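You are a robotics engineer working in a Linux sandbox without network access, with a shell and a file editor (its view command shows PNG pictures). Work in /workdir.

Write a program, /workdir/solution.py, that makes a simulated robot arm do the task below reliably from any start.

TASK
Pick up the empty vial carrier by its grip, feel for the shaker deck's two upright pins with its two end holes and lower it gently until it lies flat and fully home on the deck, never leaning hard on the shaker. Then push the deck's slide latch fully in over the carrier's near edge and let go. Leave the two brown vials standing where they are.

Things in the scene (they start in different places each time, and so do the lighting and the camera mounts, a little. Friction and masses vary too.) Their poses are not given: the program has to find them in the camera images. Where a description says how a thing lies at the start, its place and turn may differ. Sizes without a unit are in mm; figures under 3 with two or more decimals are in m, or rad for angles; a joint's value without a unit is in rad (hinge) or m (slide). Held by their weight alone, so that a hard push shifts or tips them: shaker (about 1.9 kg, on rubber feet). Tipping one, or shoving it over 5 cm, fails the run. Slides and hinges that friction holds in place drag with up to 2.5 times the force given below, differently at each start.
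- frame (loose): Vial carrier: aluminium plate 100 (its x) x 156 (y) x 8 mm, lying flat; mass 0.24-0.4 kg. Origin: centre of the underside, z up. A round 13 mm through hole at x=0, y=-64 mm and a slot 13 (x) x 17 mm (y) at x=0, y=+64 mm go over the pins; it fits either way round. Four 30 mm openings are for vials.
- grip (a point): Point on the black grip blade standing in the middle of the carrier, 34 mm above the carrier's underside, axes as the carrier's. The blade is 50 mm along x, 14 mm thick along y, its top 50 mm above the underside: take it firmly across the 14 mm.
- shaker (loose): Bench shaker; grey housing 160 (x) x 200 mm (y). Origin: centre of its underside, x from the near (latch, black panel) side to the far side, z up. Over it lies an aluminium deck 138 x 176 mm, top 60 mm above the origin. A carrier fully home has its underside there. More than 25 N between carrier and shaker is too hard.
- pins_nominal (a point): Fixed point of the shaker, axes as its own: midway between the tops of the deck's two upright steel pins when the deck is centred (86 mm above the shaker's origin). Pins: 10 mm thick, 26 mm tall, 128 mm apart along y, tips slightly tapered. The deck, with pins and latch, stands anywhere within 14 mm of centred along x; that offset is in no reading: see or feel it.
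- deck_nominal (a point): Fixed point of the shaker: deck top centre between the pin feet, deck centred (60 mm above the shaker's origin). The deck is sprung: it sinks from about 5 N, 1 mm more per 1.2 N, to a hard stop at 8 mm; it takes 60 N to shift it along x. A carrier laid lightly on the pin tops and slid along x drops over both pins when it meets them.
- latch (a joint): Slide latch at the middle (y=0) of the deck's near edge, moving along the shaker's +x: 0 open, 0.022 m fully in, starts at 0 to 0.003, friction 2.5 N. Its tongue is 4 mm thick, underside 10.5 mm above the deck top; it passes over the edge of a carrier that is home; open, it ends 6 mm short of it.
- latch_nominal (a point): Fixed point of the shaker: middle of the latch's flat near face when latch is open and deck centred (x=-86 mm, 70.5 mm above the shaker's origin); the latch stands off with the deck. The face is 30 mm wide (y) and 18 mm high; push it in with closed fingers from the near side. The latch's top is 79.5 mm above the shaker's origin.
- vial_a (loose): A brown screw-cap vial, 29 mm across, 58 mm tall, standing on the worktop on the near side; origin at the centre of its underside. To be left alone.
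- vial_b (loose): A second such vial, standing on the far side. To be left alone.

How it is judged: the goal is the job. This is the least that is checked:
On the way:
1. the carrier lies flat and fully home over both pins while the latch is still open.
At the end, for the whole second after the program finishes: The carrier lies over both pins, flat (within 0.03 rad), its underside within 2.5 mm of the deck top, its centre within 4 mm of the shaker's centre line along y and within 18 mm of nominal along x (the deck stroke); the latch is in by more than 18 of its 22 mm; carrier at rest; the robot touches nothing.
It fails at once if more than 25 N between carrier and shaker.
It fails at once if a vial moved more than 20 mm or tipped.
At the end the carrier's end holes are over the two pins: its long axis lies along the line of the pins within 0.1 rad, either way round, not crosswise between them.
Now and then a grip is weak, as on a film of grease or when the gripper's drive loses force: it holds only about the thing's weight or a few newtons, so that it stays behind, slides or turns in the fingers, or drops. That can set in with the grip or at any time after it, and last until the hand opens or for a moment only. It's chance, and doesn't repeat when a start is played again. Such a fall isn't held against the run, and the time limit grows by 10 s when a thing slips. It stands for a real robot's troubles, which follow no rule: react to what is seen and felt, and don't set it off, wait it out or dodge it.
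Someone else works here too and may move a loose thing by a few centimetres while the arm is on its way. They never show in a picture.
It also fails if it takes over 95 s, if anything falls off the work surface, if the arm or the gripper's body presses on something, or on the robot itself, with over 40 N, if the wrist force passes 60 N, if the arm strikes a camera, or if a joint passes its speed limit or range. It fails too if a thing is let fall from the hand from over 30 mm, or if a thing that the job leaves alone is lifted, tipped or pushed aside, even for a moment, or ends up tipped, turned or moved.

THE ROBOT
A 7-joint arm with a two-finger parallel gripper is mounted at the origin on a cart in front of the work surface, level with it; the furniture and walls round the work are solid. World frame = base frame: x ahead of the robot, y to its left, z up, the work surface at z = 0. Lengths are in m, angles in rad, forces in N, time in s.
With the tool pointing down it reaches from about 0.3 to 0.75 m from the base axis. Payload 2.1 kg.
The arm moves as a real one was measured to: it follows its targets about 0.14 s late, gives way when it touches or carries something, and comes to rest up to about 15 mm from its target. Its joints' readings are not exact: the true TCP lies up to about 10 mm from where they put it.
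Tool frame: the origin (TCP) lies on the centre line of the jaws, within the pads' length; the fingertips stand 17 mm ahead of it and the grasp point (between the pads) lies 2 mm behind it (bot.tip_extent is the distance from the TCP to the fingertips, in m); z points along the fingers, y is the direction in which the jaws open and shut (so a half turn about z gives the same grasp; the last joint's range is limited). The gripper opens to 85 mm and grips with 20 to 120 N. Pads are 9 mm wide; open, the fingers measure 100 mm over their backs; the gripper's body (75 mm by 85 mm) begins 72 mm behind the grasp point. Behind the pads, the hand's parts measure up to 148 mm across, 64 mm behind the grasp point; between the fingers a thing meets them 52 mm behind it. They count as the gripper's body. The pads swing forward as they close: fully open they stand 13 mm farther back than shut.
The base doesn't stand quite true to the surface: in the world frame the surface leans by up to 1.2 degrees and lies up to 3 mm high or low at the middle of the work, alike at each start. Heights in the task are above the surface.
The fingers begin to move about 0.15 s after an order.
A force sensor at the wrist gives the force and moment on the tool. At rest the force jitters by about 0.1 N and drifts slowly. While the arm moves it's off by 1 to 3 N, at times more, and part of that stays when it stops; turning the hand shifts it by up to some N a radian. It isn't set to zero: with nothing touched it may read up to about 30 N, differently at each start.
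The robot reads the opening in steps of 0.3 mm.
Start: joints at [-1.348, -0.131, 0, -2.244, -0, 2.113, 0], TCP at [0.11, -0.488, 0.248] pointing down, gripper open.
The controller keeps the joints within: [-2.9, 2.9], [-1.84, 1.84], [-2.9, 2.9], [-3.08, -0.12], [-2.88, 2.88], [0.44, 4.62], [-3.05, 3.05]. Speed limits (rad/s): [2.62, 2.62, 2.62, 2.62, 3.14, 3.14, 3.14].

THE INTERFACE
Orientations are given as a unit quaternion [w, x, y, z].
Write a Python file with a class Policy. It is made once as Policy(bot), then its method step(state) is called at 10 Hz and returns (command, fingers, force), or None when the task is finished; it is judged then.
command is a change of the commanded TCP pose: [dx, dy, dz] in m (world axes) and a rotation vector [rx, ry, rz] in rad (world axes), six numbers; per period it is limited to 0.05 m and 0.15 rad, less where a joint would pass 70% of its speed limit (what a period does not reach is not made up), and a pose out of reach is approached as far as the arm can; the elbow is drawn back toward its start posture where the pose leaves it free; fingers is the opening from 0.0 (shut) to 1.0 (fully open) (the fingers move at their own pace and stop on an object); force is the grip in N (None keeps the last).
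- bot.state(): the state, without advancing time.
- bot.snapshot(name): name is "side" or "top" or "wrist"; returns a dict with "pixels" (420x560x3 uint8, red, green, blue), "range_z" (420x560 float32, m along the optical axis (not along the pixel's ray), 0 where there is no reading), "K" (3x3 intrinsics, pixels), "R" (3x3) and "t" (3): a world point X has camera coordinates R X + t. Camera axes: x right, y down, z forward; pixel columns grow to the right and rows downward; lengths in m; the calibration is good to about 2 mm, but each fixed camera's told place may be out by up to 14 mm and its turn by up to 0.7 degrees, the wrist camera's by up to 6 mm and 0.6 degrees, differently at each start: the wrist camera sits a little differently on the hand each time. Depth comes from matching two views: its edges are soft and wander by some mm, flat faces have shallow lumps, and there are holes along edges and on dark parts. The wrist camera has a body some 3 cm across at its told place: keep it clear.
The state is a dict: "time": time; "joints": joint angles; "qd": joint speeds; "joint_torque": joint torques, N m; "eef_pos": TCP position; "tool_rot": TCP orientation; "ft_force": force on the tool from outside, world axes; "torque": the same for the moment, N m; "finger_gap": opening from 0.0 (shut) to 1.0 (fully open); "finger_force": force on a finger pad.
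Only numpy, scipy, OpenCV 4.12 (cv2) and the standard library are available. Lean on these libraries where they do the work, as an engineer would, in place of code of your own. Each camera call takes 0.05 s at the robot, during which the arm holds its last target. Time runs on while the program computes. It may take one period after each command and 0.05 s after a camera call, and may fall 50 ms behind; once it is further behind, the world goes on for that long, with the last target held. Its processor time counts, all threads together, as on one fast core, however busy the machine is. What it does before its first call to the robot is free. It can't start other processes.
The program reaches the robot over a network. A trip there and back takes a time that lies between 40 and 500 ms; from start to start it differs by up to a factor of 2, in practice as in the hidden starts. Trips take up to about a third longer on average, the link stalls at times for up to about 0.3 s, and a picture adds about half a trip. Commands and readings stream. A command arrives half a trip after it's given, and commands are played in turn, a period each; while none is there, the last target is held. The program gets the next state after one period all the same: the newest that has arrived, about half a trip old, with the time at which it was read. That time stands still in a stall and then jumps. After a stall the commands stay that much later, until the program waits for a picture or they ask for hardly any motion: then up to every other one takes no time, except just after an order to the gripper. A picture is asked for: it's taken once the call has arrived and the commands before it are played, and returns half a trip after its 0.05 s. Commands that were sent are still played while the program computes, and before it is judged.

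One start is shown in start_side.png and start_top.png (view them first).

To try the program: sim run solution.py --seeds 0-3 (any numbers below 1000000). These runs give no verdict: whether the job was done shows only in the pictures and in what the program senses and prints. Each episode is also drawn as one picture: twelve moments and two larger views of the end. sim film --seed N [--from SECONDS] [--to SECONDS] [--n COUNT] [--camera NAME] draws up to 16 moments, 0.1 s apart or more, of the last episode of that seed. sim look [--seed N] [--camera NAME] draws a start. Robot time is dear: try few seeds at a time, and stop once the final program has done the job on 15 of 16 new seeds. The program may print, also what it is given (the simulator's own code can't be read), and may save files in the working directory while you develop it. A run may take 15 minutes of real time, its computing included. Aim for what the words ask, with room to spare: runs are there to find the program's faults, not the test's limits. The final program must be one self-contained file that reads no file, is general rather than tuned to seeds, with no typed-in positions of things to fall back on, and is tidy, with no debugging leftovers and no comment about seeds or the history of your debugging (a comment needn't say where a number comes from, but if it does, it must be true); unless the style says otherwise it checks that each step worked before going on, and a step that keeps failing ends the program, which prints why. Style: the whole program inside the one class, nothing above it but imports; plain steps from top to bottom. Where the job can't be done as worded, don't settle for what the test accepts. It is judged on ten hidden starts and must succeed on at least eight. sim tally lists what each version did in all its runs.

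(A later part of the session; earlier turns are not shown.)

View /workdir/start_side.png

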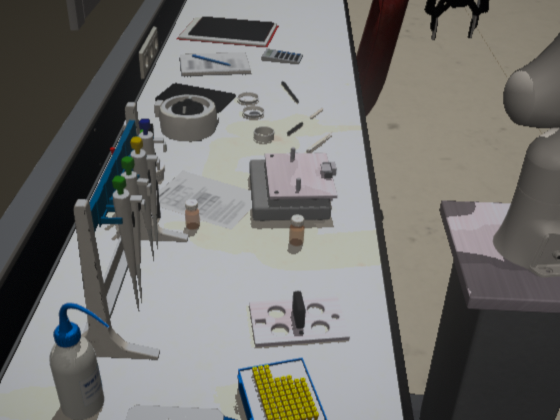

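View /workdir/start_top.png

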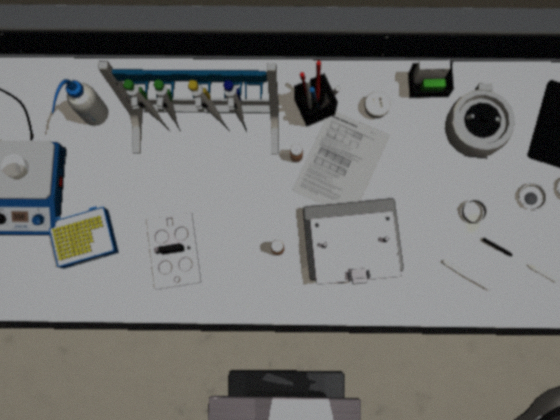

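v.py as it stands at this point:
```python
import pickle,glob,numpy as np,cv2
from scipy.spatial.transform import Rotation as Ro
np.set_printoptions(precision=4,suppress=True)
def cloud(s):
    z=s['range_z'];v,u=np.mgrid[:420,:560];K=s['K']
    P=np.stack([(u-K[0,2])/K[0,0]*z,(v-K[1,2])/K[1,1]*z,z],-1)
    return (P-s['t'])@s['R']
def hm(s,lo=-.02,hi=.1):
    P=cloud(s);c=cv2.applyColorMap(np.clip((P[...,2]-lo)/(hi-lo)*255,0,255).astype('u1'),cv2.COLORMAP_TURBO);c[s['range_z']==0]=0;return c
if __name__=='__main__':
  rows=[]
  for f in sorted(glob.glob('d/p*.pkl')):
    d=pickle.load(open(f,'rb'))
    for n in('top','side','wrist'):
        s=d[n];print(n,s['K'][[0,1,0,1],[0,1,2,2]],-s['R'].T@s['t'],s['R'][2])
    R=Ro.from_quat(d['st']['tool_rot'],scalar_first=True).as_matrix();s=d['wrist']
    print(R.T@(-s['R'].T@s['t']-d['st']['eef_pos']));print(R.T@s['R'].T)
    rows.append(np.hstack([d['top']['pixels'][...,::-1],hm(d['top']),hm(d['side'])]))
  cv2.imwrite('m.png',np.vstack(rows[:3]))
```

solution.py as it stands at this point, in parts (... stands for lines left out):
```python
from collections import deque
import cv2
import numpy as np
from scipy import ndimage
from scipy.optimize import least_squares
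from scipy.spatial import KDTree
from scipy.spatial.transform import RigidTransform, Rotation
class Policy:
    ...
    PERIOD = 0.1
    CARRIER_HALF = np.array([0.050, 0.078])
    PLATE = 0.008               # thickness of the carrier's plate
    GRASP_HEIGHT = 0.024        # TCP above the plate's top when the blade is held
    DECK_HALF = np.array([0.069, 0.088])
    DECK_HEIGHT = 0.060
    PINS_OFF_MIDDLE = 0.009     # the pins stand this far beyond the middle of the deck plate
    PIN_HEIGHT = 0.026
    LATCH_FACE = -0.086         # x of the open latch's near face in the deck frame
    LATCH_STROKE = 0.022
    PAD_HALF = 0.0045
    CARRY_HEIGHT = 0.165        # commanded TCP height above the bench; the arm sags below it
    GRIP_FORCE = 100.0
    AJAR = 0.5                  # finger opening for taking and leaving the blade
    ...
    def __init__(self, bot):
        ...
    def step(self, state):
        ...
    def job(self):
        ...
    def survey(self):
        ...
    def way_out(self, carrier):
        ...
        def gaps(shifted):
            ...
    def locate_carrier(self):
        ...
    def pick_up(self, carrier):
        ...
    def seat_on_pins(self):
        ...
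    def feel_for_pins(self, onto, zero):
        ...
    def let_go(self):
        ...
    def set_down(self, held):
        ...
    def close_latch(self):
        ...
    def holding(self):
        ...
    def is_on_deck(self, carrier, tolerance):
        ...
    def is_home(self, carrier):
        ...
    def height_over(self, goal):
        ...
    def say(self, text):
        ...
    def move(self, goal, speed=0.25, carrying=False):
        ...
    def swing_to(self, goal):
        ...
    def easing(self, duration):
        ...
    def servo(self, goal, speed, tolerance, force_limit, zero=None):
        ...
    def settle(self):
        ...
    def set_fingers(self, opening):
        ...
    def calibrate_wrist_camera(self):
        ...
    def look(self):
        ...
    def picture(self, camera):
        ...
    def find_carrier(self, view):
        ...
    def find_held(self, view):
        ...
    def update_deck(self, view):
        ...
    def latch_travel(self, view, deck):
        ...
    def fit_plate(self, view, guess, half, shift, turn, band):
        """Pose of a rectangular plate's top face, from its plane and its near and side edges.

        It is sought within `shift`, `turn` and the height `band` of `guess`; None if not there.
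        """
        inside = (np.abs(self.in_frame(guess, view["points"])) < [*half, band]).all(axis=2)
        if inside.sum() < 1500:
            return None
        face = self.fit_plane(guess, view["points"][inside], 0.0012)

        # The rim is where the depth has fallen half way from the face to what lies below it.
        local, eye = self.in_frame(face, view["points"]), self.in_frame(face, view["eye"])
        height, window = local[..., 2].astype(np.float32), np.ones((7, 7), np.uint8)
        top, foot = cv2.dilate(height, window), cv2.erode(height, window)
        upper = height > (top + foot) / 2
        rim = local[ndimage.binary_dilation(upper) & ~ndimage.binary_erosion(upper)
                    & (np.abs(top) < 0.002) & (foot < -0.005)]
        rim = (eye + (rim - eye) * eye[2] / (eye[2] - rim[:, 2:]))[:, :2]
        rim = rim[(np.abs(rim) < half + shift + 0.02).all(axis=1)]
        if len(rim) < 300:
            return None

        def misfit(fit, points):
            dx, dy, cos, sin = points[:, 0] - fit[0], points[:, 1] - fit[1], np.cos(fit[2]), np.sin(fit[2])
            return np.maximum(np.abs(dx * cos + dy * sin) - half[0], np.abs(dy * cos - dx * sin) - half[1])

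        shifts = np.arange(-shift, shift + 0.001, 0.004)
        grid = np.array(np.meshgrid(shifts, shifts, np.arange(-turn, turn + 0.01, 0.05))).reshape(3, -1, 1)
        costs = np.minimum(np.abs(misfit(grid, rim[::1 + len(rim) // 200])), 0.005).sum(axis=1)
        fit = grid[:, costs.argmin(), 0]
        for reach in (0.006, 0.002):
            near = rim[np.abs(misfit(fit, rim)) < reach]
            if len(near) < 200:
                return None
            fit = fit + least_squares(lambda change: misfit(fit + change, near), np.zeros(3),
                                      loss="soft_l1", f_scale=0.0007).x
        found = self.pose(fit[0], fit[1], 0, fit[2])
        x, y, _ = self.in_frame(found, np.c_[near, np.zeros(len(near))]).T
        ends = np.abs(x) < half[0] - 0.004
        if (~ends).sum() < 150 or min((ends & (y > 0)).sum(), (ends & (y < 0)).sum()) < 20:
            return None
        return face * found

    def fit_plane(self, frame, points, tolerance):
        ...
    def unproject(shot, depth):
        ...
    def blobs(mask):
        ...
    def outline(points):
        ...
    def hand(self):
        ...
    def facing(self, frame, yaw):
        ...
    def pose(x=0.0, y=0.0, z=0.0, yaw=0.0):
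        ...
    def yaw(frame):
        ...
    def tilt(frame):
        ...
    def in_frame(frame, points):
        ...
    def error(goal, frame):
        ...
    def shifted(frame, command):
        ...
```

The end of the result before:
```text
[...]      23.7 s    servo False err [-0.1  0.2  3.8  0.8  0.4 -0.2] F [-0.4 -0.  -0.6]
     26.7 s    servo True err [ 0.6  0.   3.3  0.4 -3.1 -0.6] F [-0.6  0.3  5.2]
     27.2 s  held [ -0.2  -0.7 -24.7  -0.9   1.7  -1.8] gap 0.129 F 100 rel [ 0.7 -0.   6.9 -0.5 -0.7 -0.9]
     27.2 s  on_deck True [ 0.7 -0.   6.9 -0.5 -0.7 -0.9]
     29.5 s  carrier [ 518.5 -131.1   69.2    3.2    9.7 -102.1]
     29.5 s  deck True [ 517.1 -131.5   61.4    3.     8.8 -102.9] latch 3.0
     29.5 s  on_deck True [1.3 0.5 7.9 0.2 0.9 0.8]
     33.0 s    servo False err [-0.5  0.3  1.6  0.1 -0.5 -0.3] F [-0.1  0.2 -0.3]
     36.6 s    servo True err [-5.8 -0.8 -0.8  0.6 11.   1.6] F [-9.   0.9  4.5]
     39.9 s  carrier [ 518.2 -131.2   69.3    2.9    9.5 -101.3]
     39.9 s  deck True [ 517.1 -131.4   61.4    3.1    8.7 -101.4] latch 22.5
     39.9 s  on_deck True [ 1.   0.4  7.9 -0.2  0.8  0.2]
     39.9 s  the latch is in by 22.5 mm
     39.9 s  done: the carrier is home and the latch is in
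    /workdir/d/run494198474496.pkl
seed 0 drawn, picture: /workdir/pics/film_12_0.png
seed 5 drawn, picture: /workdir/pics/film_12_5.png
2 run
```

```bash
cd /workdir; cat > tr.py <<'E'
from v import *
import sys
np.set_printoptions(precision=1,linewidth=200)
d=pickle.load(open(sys.argv[1],'rb'));a,b=map(float,sys.argv[2:4])
fl=Ro.from_euler('x',np.pi)
for st,T,f,t in d['log'][::int(sys.argv[4]) if len(sys.argv)>4 else 1]:
    if a<=st['time']<=b:
        m=np.r_[st['eef_pos'],(Ro.from_quat(st['tool_rot'],scalar_first=True)*fl).as_euler('xyz')]*1e3
        c=np.r_[T[:3,3],Ro.from_matrix(T[:3,:3]).as_euler('xyz')]*1e3
        print(round(st['time'],1),'err' if len(t) else 'pos',m-t if len(t) else m,'cmd-m',c-m,'F',st['ft_force'],round(st['finger_gap'],3),round(st['finger_force']))
E
cat > shots.py <<'E'
from v import *
import sys
d=pickle.load(open(sys.argv[1],'rb'))
S=[(d['log'][min(i,len(d['log'])-1)][0]['time'],s) for n,i,s in d['shots'][2:]]
if len(sys.argv)>2: S=[x for x in S if float(sys.argv[2])<=x[0]<=float(sys.argv[3])]
ims=[cv2.putText(np.vstack([s['pixels'][...,::-1],hm(s,0,.15)]),'%.1f'%t,(5,20),0,.7,(0,255,255),2) for t,s in S][:8]
while len(ims)>4 and len(ims)%4: ims.append(0*ims[0])
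cv2.imwrite('m.png',np.vstack([np.hstack(ims[i:i+4]) for i in range(0,len(ims),4)]))
E
python3 tr.py d/run494073488016.pkl 19.9 28 2; echo;  python3 tr.py d/run494198474496.pkl 10.3 13; python3 shots.py d/run494073488016.pkl 16 45
```

View /workdir/m.png

```text
20.0 err [  5.5  -0.8  12.3 -10.6  13.   -0.2] cmd-m [ -6.4   0.7  10.   18.9 -22.7   4.7] F [ -1.4   6.  -16.5] 0.129 98
20.2 err [ 6.3 -0.5 11.1 -6.6  5.9 -0.1] cmd-m [ -9.1   0.4   8.8  14.5 -13.8   4.6] F [ -1.2   5.8 -16.2] 0.129 98
20.4 err [ 4.4 -1.1  7.7 -5.   3.2 -0. ] cmd-m [ -8.6   1.6   9.6  13.6 -10.8   4.6] F [ -1.5   6.2 -16.5] 0.129 98
20.6 err [ 2.4 -1.6  5.5 -6.3  5.5  0.3] cmd-m [ -6.6   2.8  10.5  19.6 -18.9   4.1] F [ -1.    5.9 -16.5] 0.129 98
20.8 err [ 2.2 -0.9  3.5 -3.7  1.   1.2] cmd-m [ -7.5   2.1  11.9  15.4 -10.5   2.4] F [ -1.4   5.8 -16.5] 0.129 98
21.0 err [ 1.4 -0.8  2.2 -2.9 -0.4  1.9] cmd-m [-7.   2.2 12.5 15.7 -9.   1. ] F [ -1.7   5.9 -16.5] 0.129 98
21.2 err [ 0.7 -0.9  1.9 -3.4  0.5  2.1] cmd-m [ -6.1   2.8  12.2  19.  -12.6   0.2] F [ -1.2   5.9 -16.3] 0.129 98
21.4 err [ 0.7 -0.7  1.3 -2.5 -1.   2.4] cmd-m [-6.7  2.6 12.5 17.2 -8.1 -1. ] F [ -1.3   6.3 -16.4] 0.129 98
21.6 err [ 0.4 -0.6  0.7 -2.5 -1.1  2.6] cmd-m [-6.4  2.8 13.  18.5 -8.4 -2.2] F [ -1.4   6.2 -16.8] 0.129 98
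21.8 err [ 0.2 -0.7  0.6 -2.7 -0.7  2.5] cmd-m [-6.1  3.2 13.  20.2 -9.6 -2.9] F [ -1.3   6.1 -16.7] 0.129 98
22.0 err [ 0.3 -0.6  0.5 -2.3 -1.2  2.6] cmd-m [-6.6  3.2 12.9 19.6 -7.  -3.9] F [ -1.4   6.2 -16.4] 0.129 98
22.1 err [ 0.3 -0.4 13.3 -2.  -0.9  2.3] cmd-m [-6.2  2.9 11.  20.3 -7.9 -4.4] F [ -1.5   6.2 -16.7] 0.129 98
22.4 err [-0.1 -0.4 12.9 -1.6  0.1  1.7] cmd-m [-5.6  2.9 10.4 20.3 -9.3 -4. ] F [ -1.3   6.2 -16.6] 0.129 98
22.6 err [-0.4 -0.3 12.2 -0.8 -0.2  1.4] cmd-m [-5.2  2.9  9.2 19.5 -8.2 -4.3] F [ -1.6   6.1 -16.4] 0.129 98
22.8 err [-0.9 -0.4 10.9 -0.3 -0.3  1. ] cmd-m [-4.2  3.1  8.4 19.  -8.1 -4. ] F [ -1.4   6.1 -16.6] 0.129 98
23.0 err [-1.5 -0.5  9.8 -0.1 -0.2  0.8] cmd-m [-3.   3.4  7.5 18.9 -8.5 -4.1] F [ -1.5   5.9 -16.4] 0.129 98
23.2 err [-1.7 -0.6  9.1  0.3 -0.7  0.8] cmd-m [-2.1  3.6  6.2 18.2 -7.3 -4.4] F [ -1.7   6.  -16.6] 0.129 98
23.4 err [-2.1 -0.7  8.2  0.4 -0.7  0.7] cmd-m [-0.9  4.   5.1 17.9 -7.2 -4.4] F [ -1.4   6.  -16.5] 0.129 98
23.6 err [-2.3 -0.8  7.6  0.8 -1.1  0.6] cmd-m [ 0.2  4.3  3.7 17.4 -6.5 -4.5] F [ -1.1   6.1 -16.5] 0.129 98
23.8 err [-2.4 -0.7  7.   1.1 -1.6  0.6] cmd-m [ 0.9  4.5  2.2 16.5 -5.  -4.8] F [ -1.2   6.  -16.4] 0.129 98
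24.0 err [-2.3 -0.7  5.4  0.8 -1.1  0.6] cmd-m [ 1.7  4.8  2.1 16.6 -5.7 -4.9] F [ -1.5   5.9 -16.6] 0.129 98
24.1 err [-2.3 -0.7  4.7  0.7 -0.9  0.6] cmd-m [ 2.1  4.9  2.3 16.7 -5.9 -5. ] F [ -1.3   6.1 -17. ] 0.129 98
24.4 err [-2.1 -0.6 21.4  0.2  0.2  0.5] cmd-m [ 1.8  4.7  2.6 17.1 -7.  -5.2] F [ -1.3   5.8 -16.5] 0.129 98
24.6 err [-2.  -0.6 20.7  0.3  0.1  0.6] cmd-m [ 2.4  4.9  0.3 17.  -7.  -5.4] F [ -1.1   6.1 -16.1] 0.129 98
24.8 err [-1.7 -0.5 18.2  0.4 -0.1  0.6] cmd-m [ 2.2  4.8 -0.2 16.6 -6.7 -5.6] F [ -1.9   6.2 -16.4] 0.129 98
25.0 err [-1.5 -0.4 15.   0.4  0.2  0.5] cmd-m [ 2.2  4.7  0.  16.5 -7.2 -5.7] F [ -1.6   5.5 -16.6] 0.129 98
25.2 err [-1.2 -0.3 11.7  0.4  0.5  0.4] cmd-m [ 2.5  4.8  0.4 16.5 -7.7 -5.8] F [ -1.4   5.9 -16.4] 0.129 98
25.4 err [-0.9 -0.2  8.7  0.6  0.3  0.4] cmd-m [ 2.3  4.7  0.5 16.  -7.4 -5.8] F [ -1.3   6.4 -16.5] 0.129 98
25.6 err [-0.7 -0.   5.9  0.7  0.2  0.4] cmd-m [ 2.2  4.5  2.1 15.6 -7.5 -6.1] F [ -1.2   5.6 -16.7] 0.129 98
25.8 err [-0.5  0.   3.6  0.7  0.3  0.4] cmd-m [ 2.3  4.5  3.9 15.4 -7.8 -6.1] F [ -1.9   6.1 -12.6] 0.129 99
26.0 err [-0.3  0.1  3.6  1.1 -0.4  0.4] cmd-m [ 2.1  4.4  2.5 14.6 -6.7 -6.2] F [ -1.5   5.9 -14.9] 0.129 98
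26.2 err [-0.3  0.1  3.6  1.2 -0.4  0.4] cmd-m [ 2.2  4.3  1.1 14.1 -6.6 -6.4] F [ -1.5   5.9 -14.9] 0.129 98
26.4 err [-0.3  0.1  3.6  1.1 -0.4  0.4] cmd-m [ 2.3  4.3  0.5 13.9 -6.6 -6.4] F [ -1.8   5.9 -13.9] 0.129 98
26.6 err [-0.2  0.1  3.6  1.3 -0.6  0.3] cmd-m [ 2.2  4.2 -1.1 13.2 -6.  -6.5] F [ -1.9   5.7 -13.6] 0.129 98
26.8 err [-0.2  0.1  3.6  1.4 -0.8  0.4] cmd-m [ 2.2  4.2 -2.3 12.6 -5.6 -6.7] F [ -2.    5.5 -13. ] 0.129 99
26.9 err [-0.1  0.2  3.5  1.4 -0.9  0.4] cmd-m [ 2.2  4.1 -3.2 12.1 -5.2 -6.8] F [ -2.    5.6 -12.6] 0.129 99
27.2 err [-0.1  0.2  3.5  1.5 -1.1  0.4] cmd-m [ 2.2  4.  -4.2 11.6 -4.6 -6.9] F [ -2.    5.5 -12.1] 0.129 99
27.4 err [-0.   0.2  3.5  1.6 -1.1  0.4] cmd-m [ 2.2  3.9 -5.6 10.9 -4.2 -7.1] F [ -2.    5.5 -11.7] 0.129 99
27.6 pos [ 611.2  206.6   94.5    2.7    8.  -202.6] cmd-m [ 2.2  4.  -5.1 11.  -4.3 -7.1] F [ -2.2   5.7 -11. ] 0.129 99
27.8 pos [ 611.2  206.6   94.1    2.6    8.1 -202.6] cmd-m [ 2.2  3.9 -4.7 11.  -4.4 -7.1] F [ -2.2   5.7 -10.8] 0.129 99

10.4 pos [  651.3   133.6    32.4    -7.6     7.3 -1177.6] cmd-m [ 2.4  2.7 -0.6  7.6  7.1  8.1] F [ 1.9 -9.7 -2.1] 0.129 98
10.5 err [  0.1  -0.  -24.2   1.2  -0.3   0.1] cmd-m [2.3 2.7 6.4 7.  7.3 8.1] F [ 1.5 -9.9  0.1] 0.129 98
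10.6 err [  0.1  -0.  -24.2   1.1  -0.3   0.1] cmd-m [ 2.3  2.8 13.4  6.8  7.4  8.1] F [  1.4 -10.    0.6] 0.129 98
10.7 err [  0.1  -0.  -24.2   1.1  -0.3   0.1] cmd-m [ 2.3  2.8 18.5  6.7  7.4  8.1] F [  1.3 -10.1   0.9] 0.129 98
10.8 err [  0.2  -0.  -24.1   1.3  -0.2   0.1] cmd-m [ 2.1  2.7 21.   6.4  7.3  8.1] F [  0.8 -10.   -0.2] 0.129 98
10.8 err [  0.3   0.  -24.1   1.5  -0.2  -0. ] cmd-m [ 2.   2.7 22.1  6.   7.3  8.2] F [ 1.5 -9.8 -3.1] 0.129 98
10.9 err [  0.7   0.1 -23.7   2.3  -0.4  -0.2] cmd-m [ 1.3  2.6 25.7  4.4  7.6  8.5] F [ 1.6 -9.7 -4.4] 0.129 98
11.1 err [  2.1   0.3 -21.9   4.8  -0.8  -0.4] cmd-m [-1.   2.3 28.4  0.1  8.4  8.8] F [ 2.1 -9.5 -4.3] 0.129 98
11.2 err [  2.9   0.4 -19.5   5.6  -1.   -0.4] cmd-m [-2.5  2.  29.7 -2.1  8.9  8.8] F [ 2.1 -9.7 -4.4] 0.129 98
11.3 err [  3.2   0.5 -16.8   6.   -1.2  -0.4] cmd-m [-3.5  1.9 28.8 -3.4  9.3  8.9] F [ 1.5 -9.5 -4.5] 0.129 98
11.4 err [  3.1   0.5 -13.9   5.1  -1.2  -0.3] cmd-m [-3.6  1.8 25.9 -2.5  9.4  8.8] F [ 1.9 -9.6 -4.8] 0.129 98
11.5 err [ 2.7  0.4 -9.9  3.3 -1.  -0.3] cmd-m [-3.3  1.9 21.8 -0.3  9.2  8.8] F [ 1.3 -9.7 -4. ] 0.129 98
11.6 err [ 59.6 -15.3  -6.6  -0.2  -0.2  -0.5] cmd-m [-9.2  4.2 16.7  4.3  8.1  9.1] F [ 3.1 -9.6 -9.9] 0.129 98
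11.7 err [ 58.4 -15.5  -6.8  -4.4   1.   -0.2] cmd-m [-14.6   6.4  18.3  10.4   6.4   8.9] F [ 2.2 -9.6 -6.5] 0.129 99
11.8 err [ 58.4 -15.6  -6.8  -4.5   1.   -0.2] cmd-m [-21.2   8.2  20.2  11.1   6.2   8.9] F [ 2.  -9.7 -6.7] 0.129 99
11.9 err [ 58.4 -15.4  -6.8  -4.5   1.   -0. ] cmd-m [-27.9   9.6  21.5  11.3   6.2   8.6] F [  2.1 -10.5  -6.6] 0.129 98
11.9 err [ 57.6 -14.6  -6.9  -5.4   1.1   1.3] cmd-m [-33.8  10.2  22.7  12.9   6.    6.7] F [  2.3 -10.3  -5.9] 0.129 99
12.0 err [ 54.5 -12.8  -6.5  -8.    2.1   4.1] cmd-m [-37.7   9.7  22.   17.7   4.3   2.1] F [ 2.6 -9.9 -6.7] 0.129 99
12.2 err [ 47.6  -9.9  -5.8 -12.1   3.8   9.2] cmd-m [-37.8   7.8  21.8  26.    1.1  -6.4] F [  2.5 -10.1  -6.7] 0.129 98
12.3 err [ 40.4  -7.3  -4.8 -13.1   4.8  14.2] cmd-m [-37.1   6.2  22.   29.9  -1.1 -15.5] F [ 2.2 -9.3 -4.4] 0.129 99
12.4 err [35.4 -5.3 -1.9 -9.2  4.3 18.3] cmd-m [-36.1   4.4  18.8  25.7  -1.  -23.9] F [ 2.2 -9.5 -4.2] 0.129 99
12.5 err [29.3 -3.5  1.4 -4.8  4.  22. ] cmd-m [-32.5   2.7  14.3  19.3  -0.8 -31.7] F [ 1.9 -9.6 -4.1] 0.129 99
12.6 err [22.6 -2.4  3.4 -0.9  3.2 22.5] cmd-m [-27.2   1.7  10.5  13.4  -0.  -35.5] F [ 1.4 -9.8 -4.7] 0.129 99
12.7 err [15.5 -1.7  4.2  1.2  2.3 20.2] cmd-m [-20.7   1.1   8.7  11.5   0.6 -35.4] F [  1.9 -10.3  -4.4] 0.129 99
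12.8 err [ 9.1 -1.2  4.4  0.8  1.9 16.9] cmd-m [-14.5   1.    8.4  13.5   0.5 -33.6] F [ 1.8 -9.4 -4.1] 0.129 99
12.9 err [  4.3  -1.3 -99.4  -9.6   9.1  13.1] cmd-m [ -7.6   0.8  15.8  21.1  -3.1 -30.8] F [ 1.6 -9.7 -4.4] 0.129 99
12.9 err [   1.6   -1.6 -100.3  -11.1    8.8    9.9] cmd-m [ -3.8   1.3  23.8  25.4  -4.7 -28.6] F [  1.4 -10.1  -4.5] 0.129 99
```

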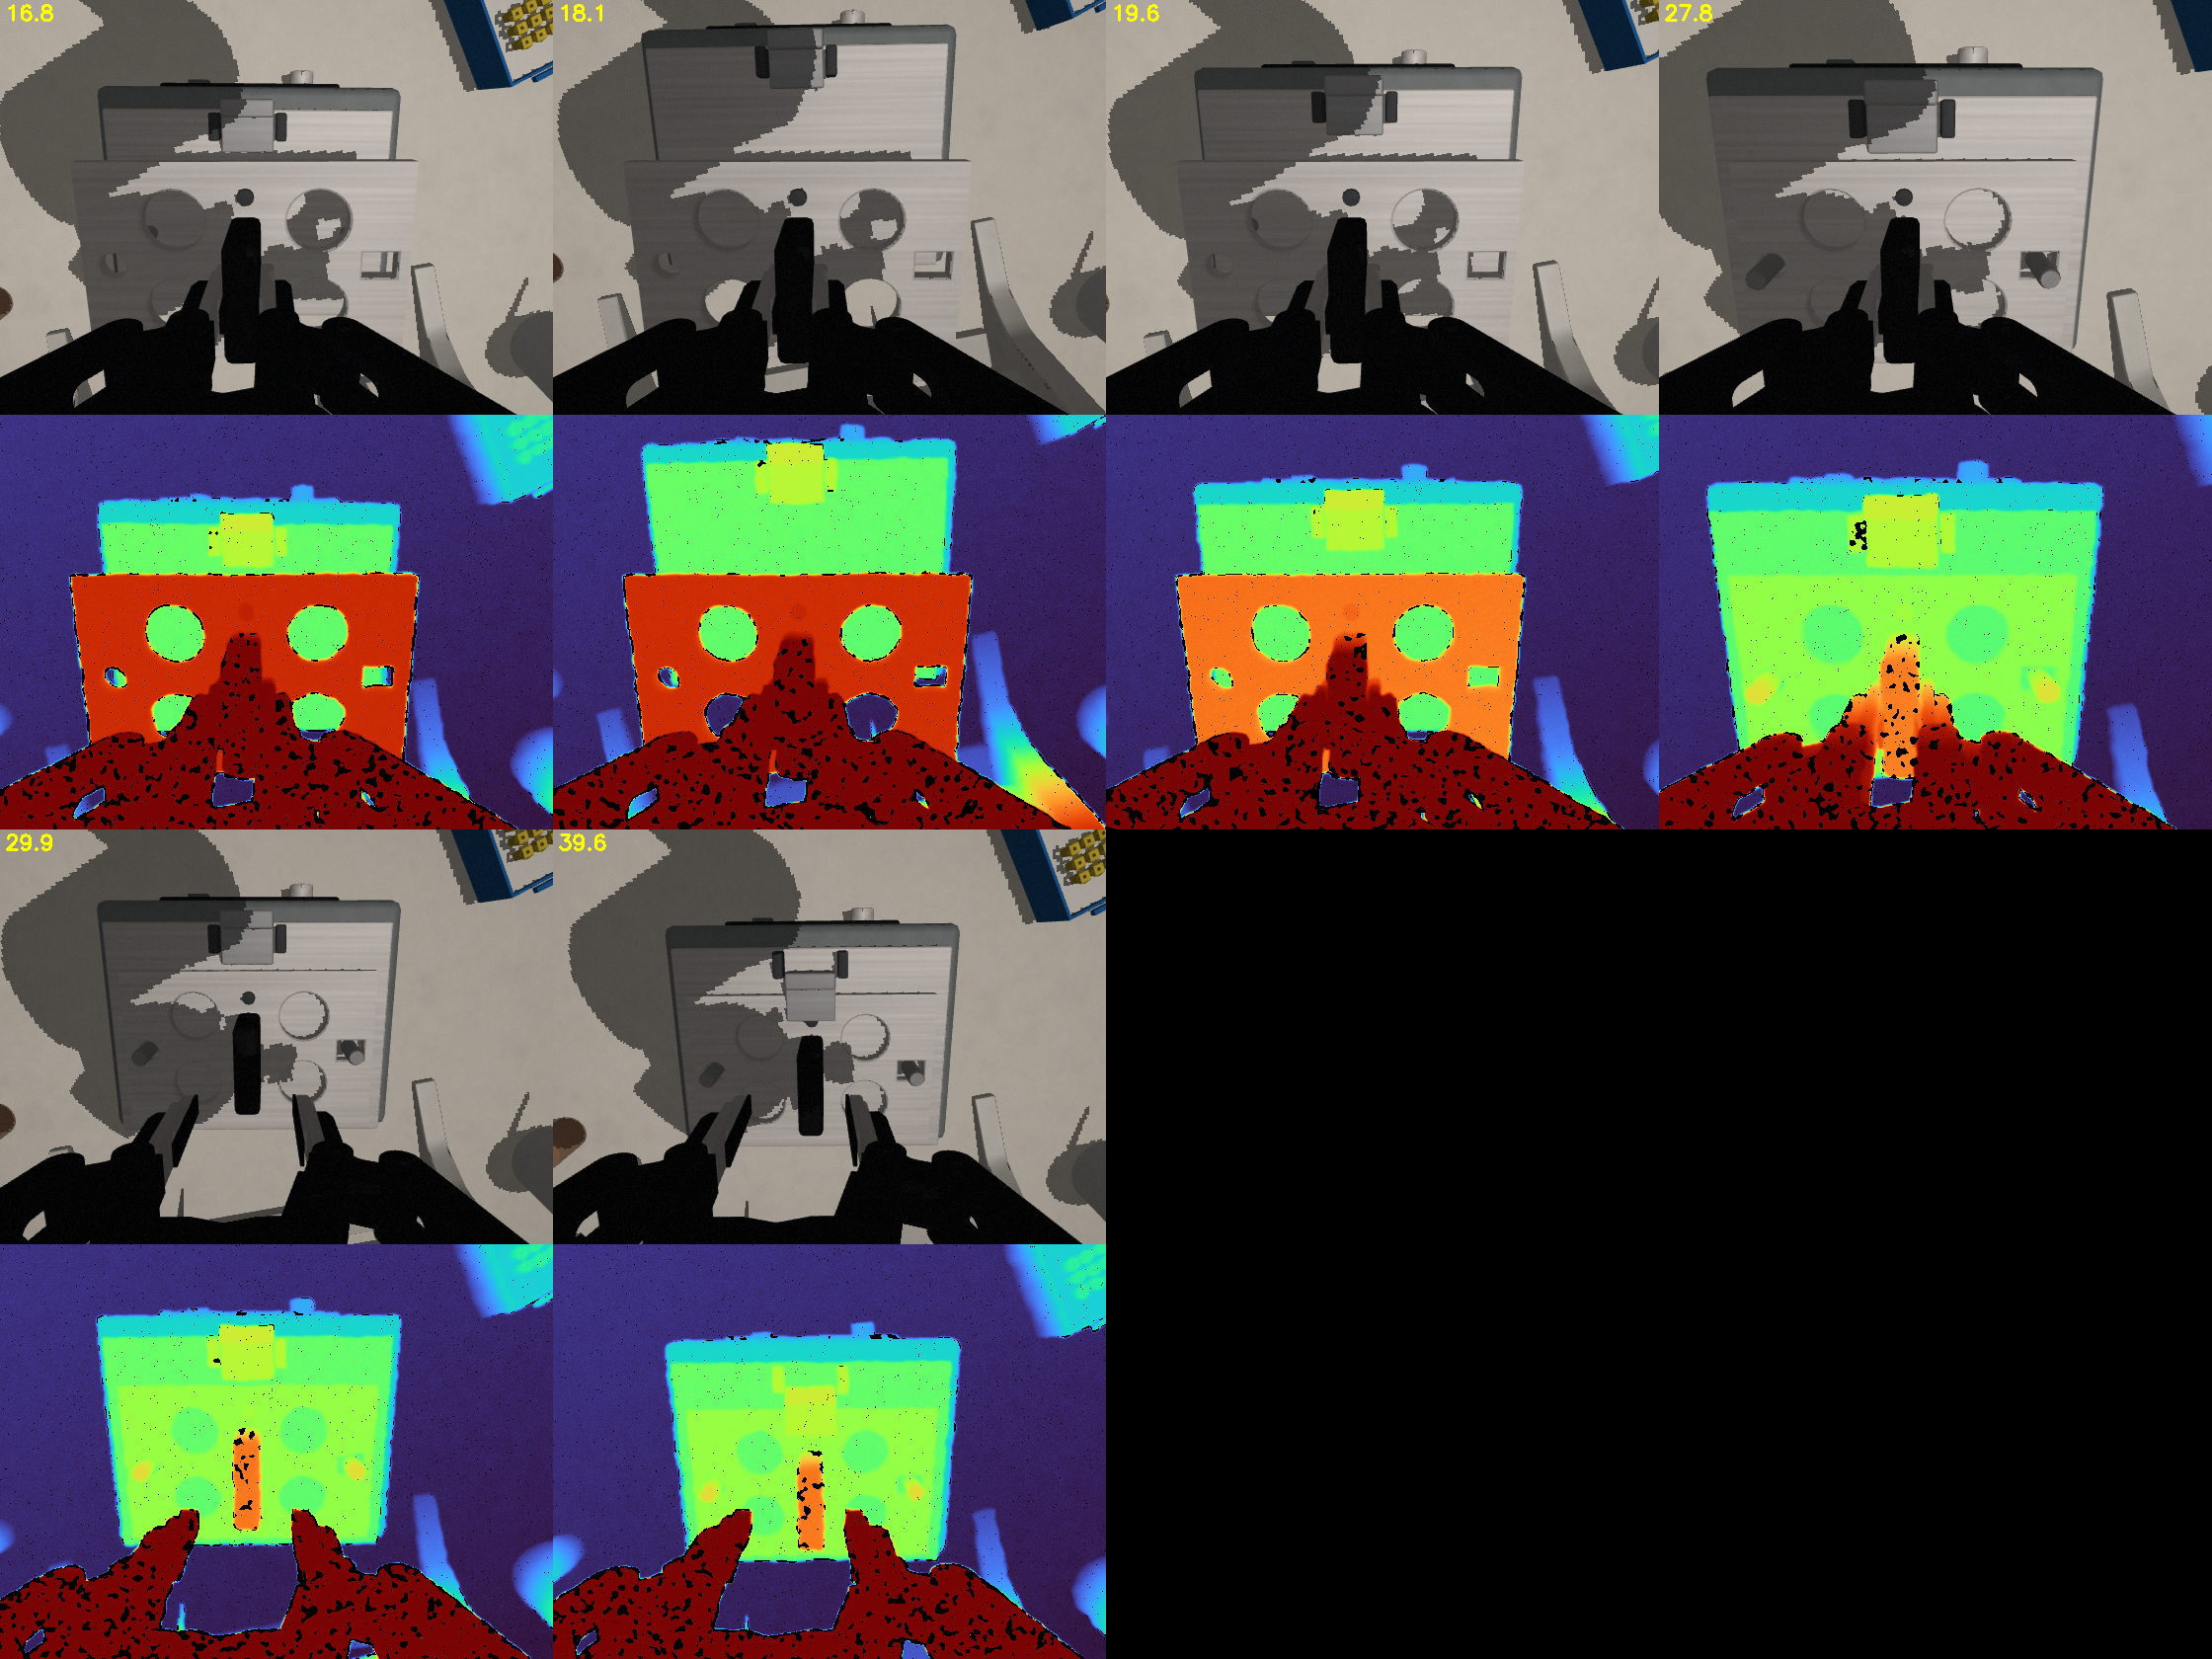

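```bash
cd /workdir; cat > rp.py <<'E'
from v import *
import sys,importlib
from solution import *
np.set_printoptions(precision=1,linewidth=200)
def mm(T): return None if T is None else np.r_[T.translation, T.rotation.as_euler('xyz')] * 1e3
class Fake:
    tip_extent=.017
    def __init__(s,d): s.d=d;s.i=0
    def state(s): return s.d['log'][0][0]
    def snapshot(s,n): return s.d['shots'][s.i][2]
def load(f):
    d=pickle.load(open(f,'rb'));b=Fake(d);P=Policy(b);P.calibrate_wrist_camera();b.i=1;c=P.survey();return d,b,P,c
if __name__=='__main__':
  for f in sys.argv[1:]:
    d,b,P,c=load(f);print(f,mm(P.deck),mm(c),P.way_out(c)*1e3)
    for i in range(2,len(d['shots'])):
        b.i=i;v=P.picture('wrist');t=d['log'][d['shots'][i][1]][0]['time']
        if np.linalg.norm((v['hand'].translation-P.deck.translation)[:2])<.06:
            P.dbg=None;print(round(t,1),P.update_deck(v),mm(P.deck),round(P.latch_travel(v,P.deck)*1e3,1),P.dbg)
E
cp solution.py s0.py; sed -i 's/^        if (~ends).sum() < 150/        self.dbg=(fit*1e3,(~ends).sum(),[(m.sum(),round(float(np.mean(y[m]))*1e3,1) if m.any() else 0) for m in (ends\&(y>0),ends\&(y<0))])\n&/' solution.py; python3 rp.py d/run494073488016.pkl d/run494198474496.pkl; sed -i 's/upper = height > (top + foot) \/ 2/upper = height > (top + np.maximum(foot, -0.012)) \/ 2/' solution.py;  python3 rp.py d/run494073488016.pkl d/run494198474496.pkl
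```

```text
d/run494073488016.pkl [ 611.1  210.3   60.     0.     0.  -209.5] [ 606.6 -135.3    8.     0.     0.   979. ] [0. 0. 0.]
16.8 False [ 611.1  210.3   60.     0.     0.  -209.5] 3.3 (array([-0.1, -4.8,  8.7]), np.int64(485), [(np.int64(130), 88.2), (np.int64(18), -88.6)])
18.1 True [ 610.3  205.4   62.2   -5.     9.2 -197.5] 3.4 (array([ 0.2, -5.1, 12. ]), np.int64(487), [(np.int64(240), 88.2), (np.int64(83), -88.2)])
19.6 True [ 610.2  205.8   62.1   -5.3    9.1 -200.5] 3.6 (array([-0.2,  0.3, -3. ]), np.int64(516), [(np.int64(152), 88.1), (np.int64(89), -88.0)])
27.8 True [ 610.5  206.3   61.    -6.     9.1 -201.8] 3.8 (array([ 0.3,  0.6, -1.3]), np.int64(609), [(np.int64(26), 87.4), (np.int64(454), -88.0)])
29.9 True [ 609.9  205.5   62.1   -4.8    9.  -199.2] 4.1 (array([-0.4, -1. ,  2.6]), np.int64(706), [(np.int64(455), 88.1), (np.int64(91), -88.3)])
39.6 False [ 609.9  205.5   62.1   -4.8    9.  -199.2] 22.5 (array([-0.3,  0. , -2.3]), np.int64(785), [(np.int64(428), 88.1), (np.int64(19), -88.4)])
d/run494198474496.pkl [ 510.5 -129.1   60.     0.     0.   -54.6] [  647.9   138.      8.      0.      0.  -1108.9] [-52.  30.   0.]
17.8 True [ 517.3 -131.5   61.5    3.5    8.8 -101.1] 3.0 (array([  7. ,  -1.6, -46.5]), np.int64(425), [(np.int64(60), 88.4), (np.int64(30), -88.7)])
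19.8 True [ 517.3 -131.7   61.4    2.9    9.5 -102.7] 2.9 (array([-0. , -0.2, -1.7]), np.int64(444), [(np.int64(70), 88.3), (np.int64(44), -88.3)])
27.0 True [ 517.1 -131.8   60.4    1.8    9.3 -102.4] 2.7 (array([-0.2, -0.1,  0.4]), np.int64(629), [(np.int64(186), 87.7), (np.int64(426), -87.8)])
29.1 True [ 517.1 -131.5   61.3    2.9    9.3 -102.9] 3.0 (array([-0.1,  0.4, -0.5]), np.int64(636), [(np.int64(420), 88.1), (np.int64(74), -88.4)])
39.7 True [ 517.1 -131.4   61.4    3.     8.5 -101.5] 22.5 (array([0. , 0. , 1.4]), np.int64(707), [(np.int64(387), 88.1), (np.int64(33), -88.5)])
d/run494073488016.pkl [ 611.1  210.3   60.     0.     0.  -209.5] [ 606.6 -135.3    8.     0.     0.   979. ] [0. 0. 0.]
16.8 True [ 610.4  205.8   62.1   -5.1    9.2 -200.4] 3.5 (array([ 0.2, -4.6,  9.1]), np.int64(492), [(np.int64(93), 87.3), (np.int64(91), -87.2)])
18.1 True [ 610.7  205.6   62.2   -5.1    9.4 -199.8] 3.1 (array([ 0.3, -0.2,  0.6]), np.int64(469), [(np.int64(218), 87.3), (np.int64(205), -87.2)])
19.6 True [ 610.5  205.9   62.1   -5.1    9.2 -200.7] 3.2 (array([-0.2,  0.3, -0.8]), np.int64(501), [(np.int64(116), 87.2), (np.int64(120), -87.3)])
27.8 True [ 610.7  205.7   61.    -5.8    8.7 -201.8] 3.6 (array([ 0.2, -0.2, -1.1]), np.int64(590), [(np.int64(484), 87.1), (np.int64(448), -86.8)])
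29.9 True [ 610.   205.9   62.1   -4.9    9.1 -197.9] 4.1 (array([-0.7,  0. ,  3.9]), np.int64(659), [(np.int64(377), 87.1), (np.int64(399), -87.2)])
39.6 True [ 610.   205.6   62.1   -4.8    9.7 -204.7] 22.4 (array([ 0. , -0.2, -6.8]), np.int64(661), [(np.int64(382), 87.2), (np.int64(320), -87.0)])
d/run494198474496.pkl [ 510.5 -129.1   60.     0.     0.   -54.6] [  647.9   138.      8.      0.      0.  -1108.9] [-52.  30.   0.]
17.8 True [ 517.8 -130.9   61.4    3.5    8.7 -100. ] 2.6 (array([  7.4,  -1. , -45.4]), np.int64(432), [(np.int64(58), 87.3), (np.int64(100), -87.6)])
19.8 True [ 517.7 -131.2   61.4    2.9    9.2 -101.8] 2.6 (array([-0. , -0.2, -1.8]), np.int64(451), [(np.int64(66), 87.3), (np.int64(96), -87.6)])
27.0 True [ 517.3 -132.    60.4    2.     9.3 -103.1] 2.5 (array([-0.3, -0.8, -1.3]), np.int64(608), [(np.int64(464), 87.3), (np.int64(427), -87.1)])
29.1 True [ 517.4 -131.2   61.4    3.2    9.1 -102. ] 2.7 (array([-0. ,  0.8,  1. ]), np.int64(517), [(np.int64(395), 87.3), (np.int64(391), -87.3)])
39.7 True [ 517.5 -131.3   61.4    2.8    8.7 -101.9] 22.0 (array([ 0.1, -0.1,  0.2]), np.int64(593), [(np.int64(345), 87.4), (np.int64(330), -87.3)])
```

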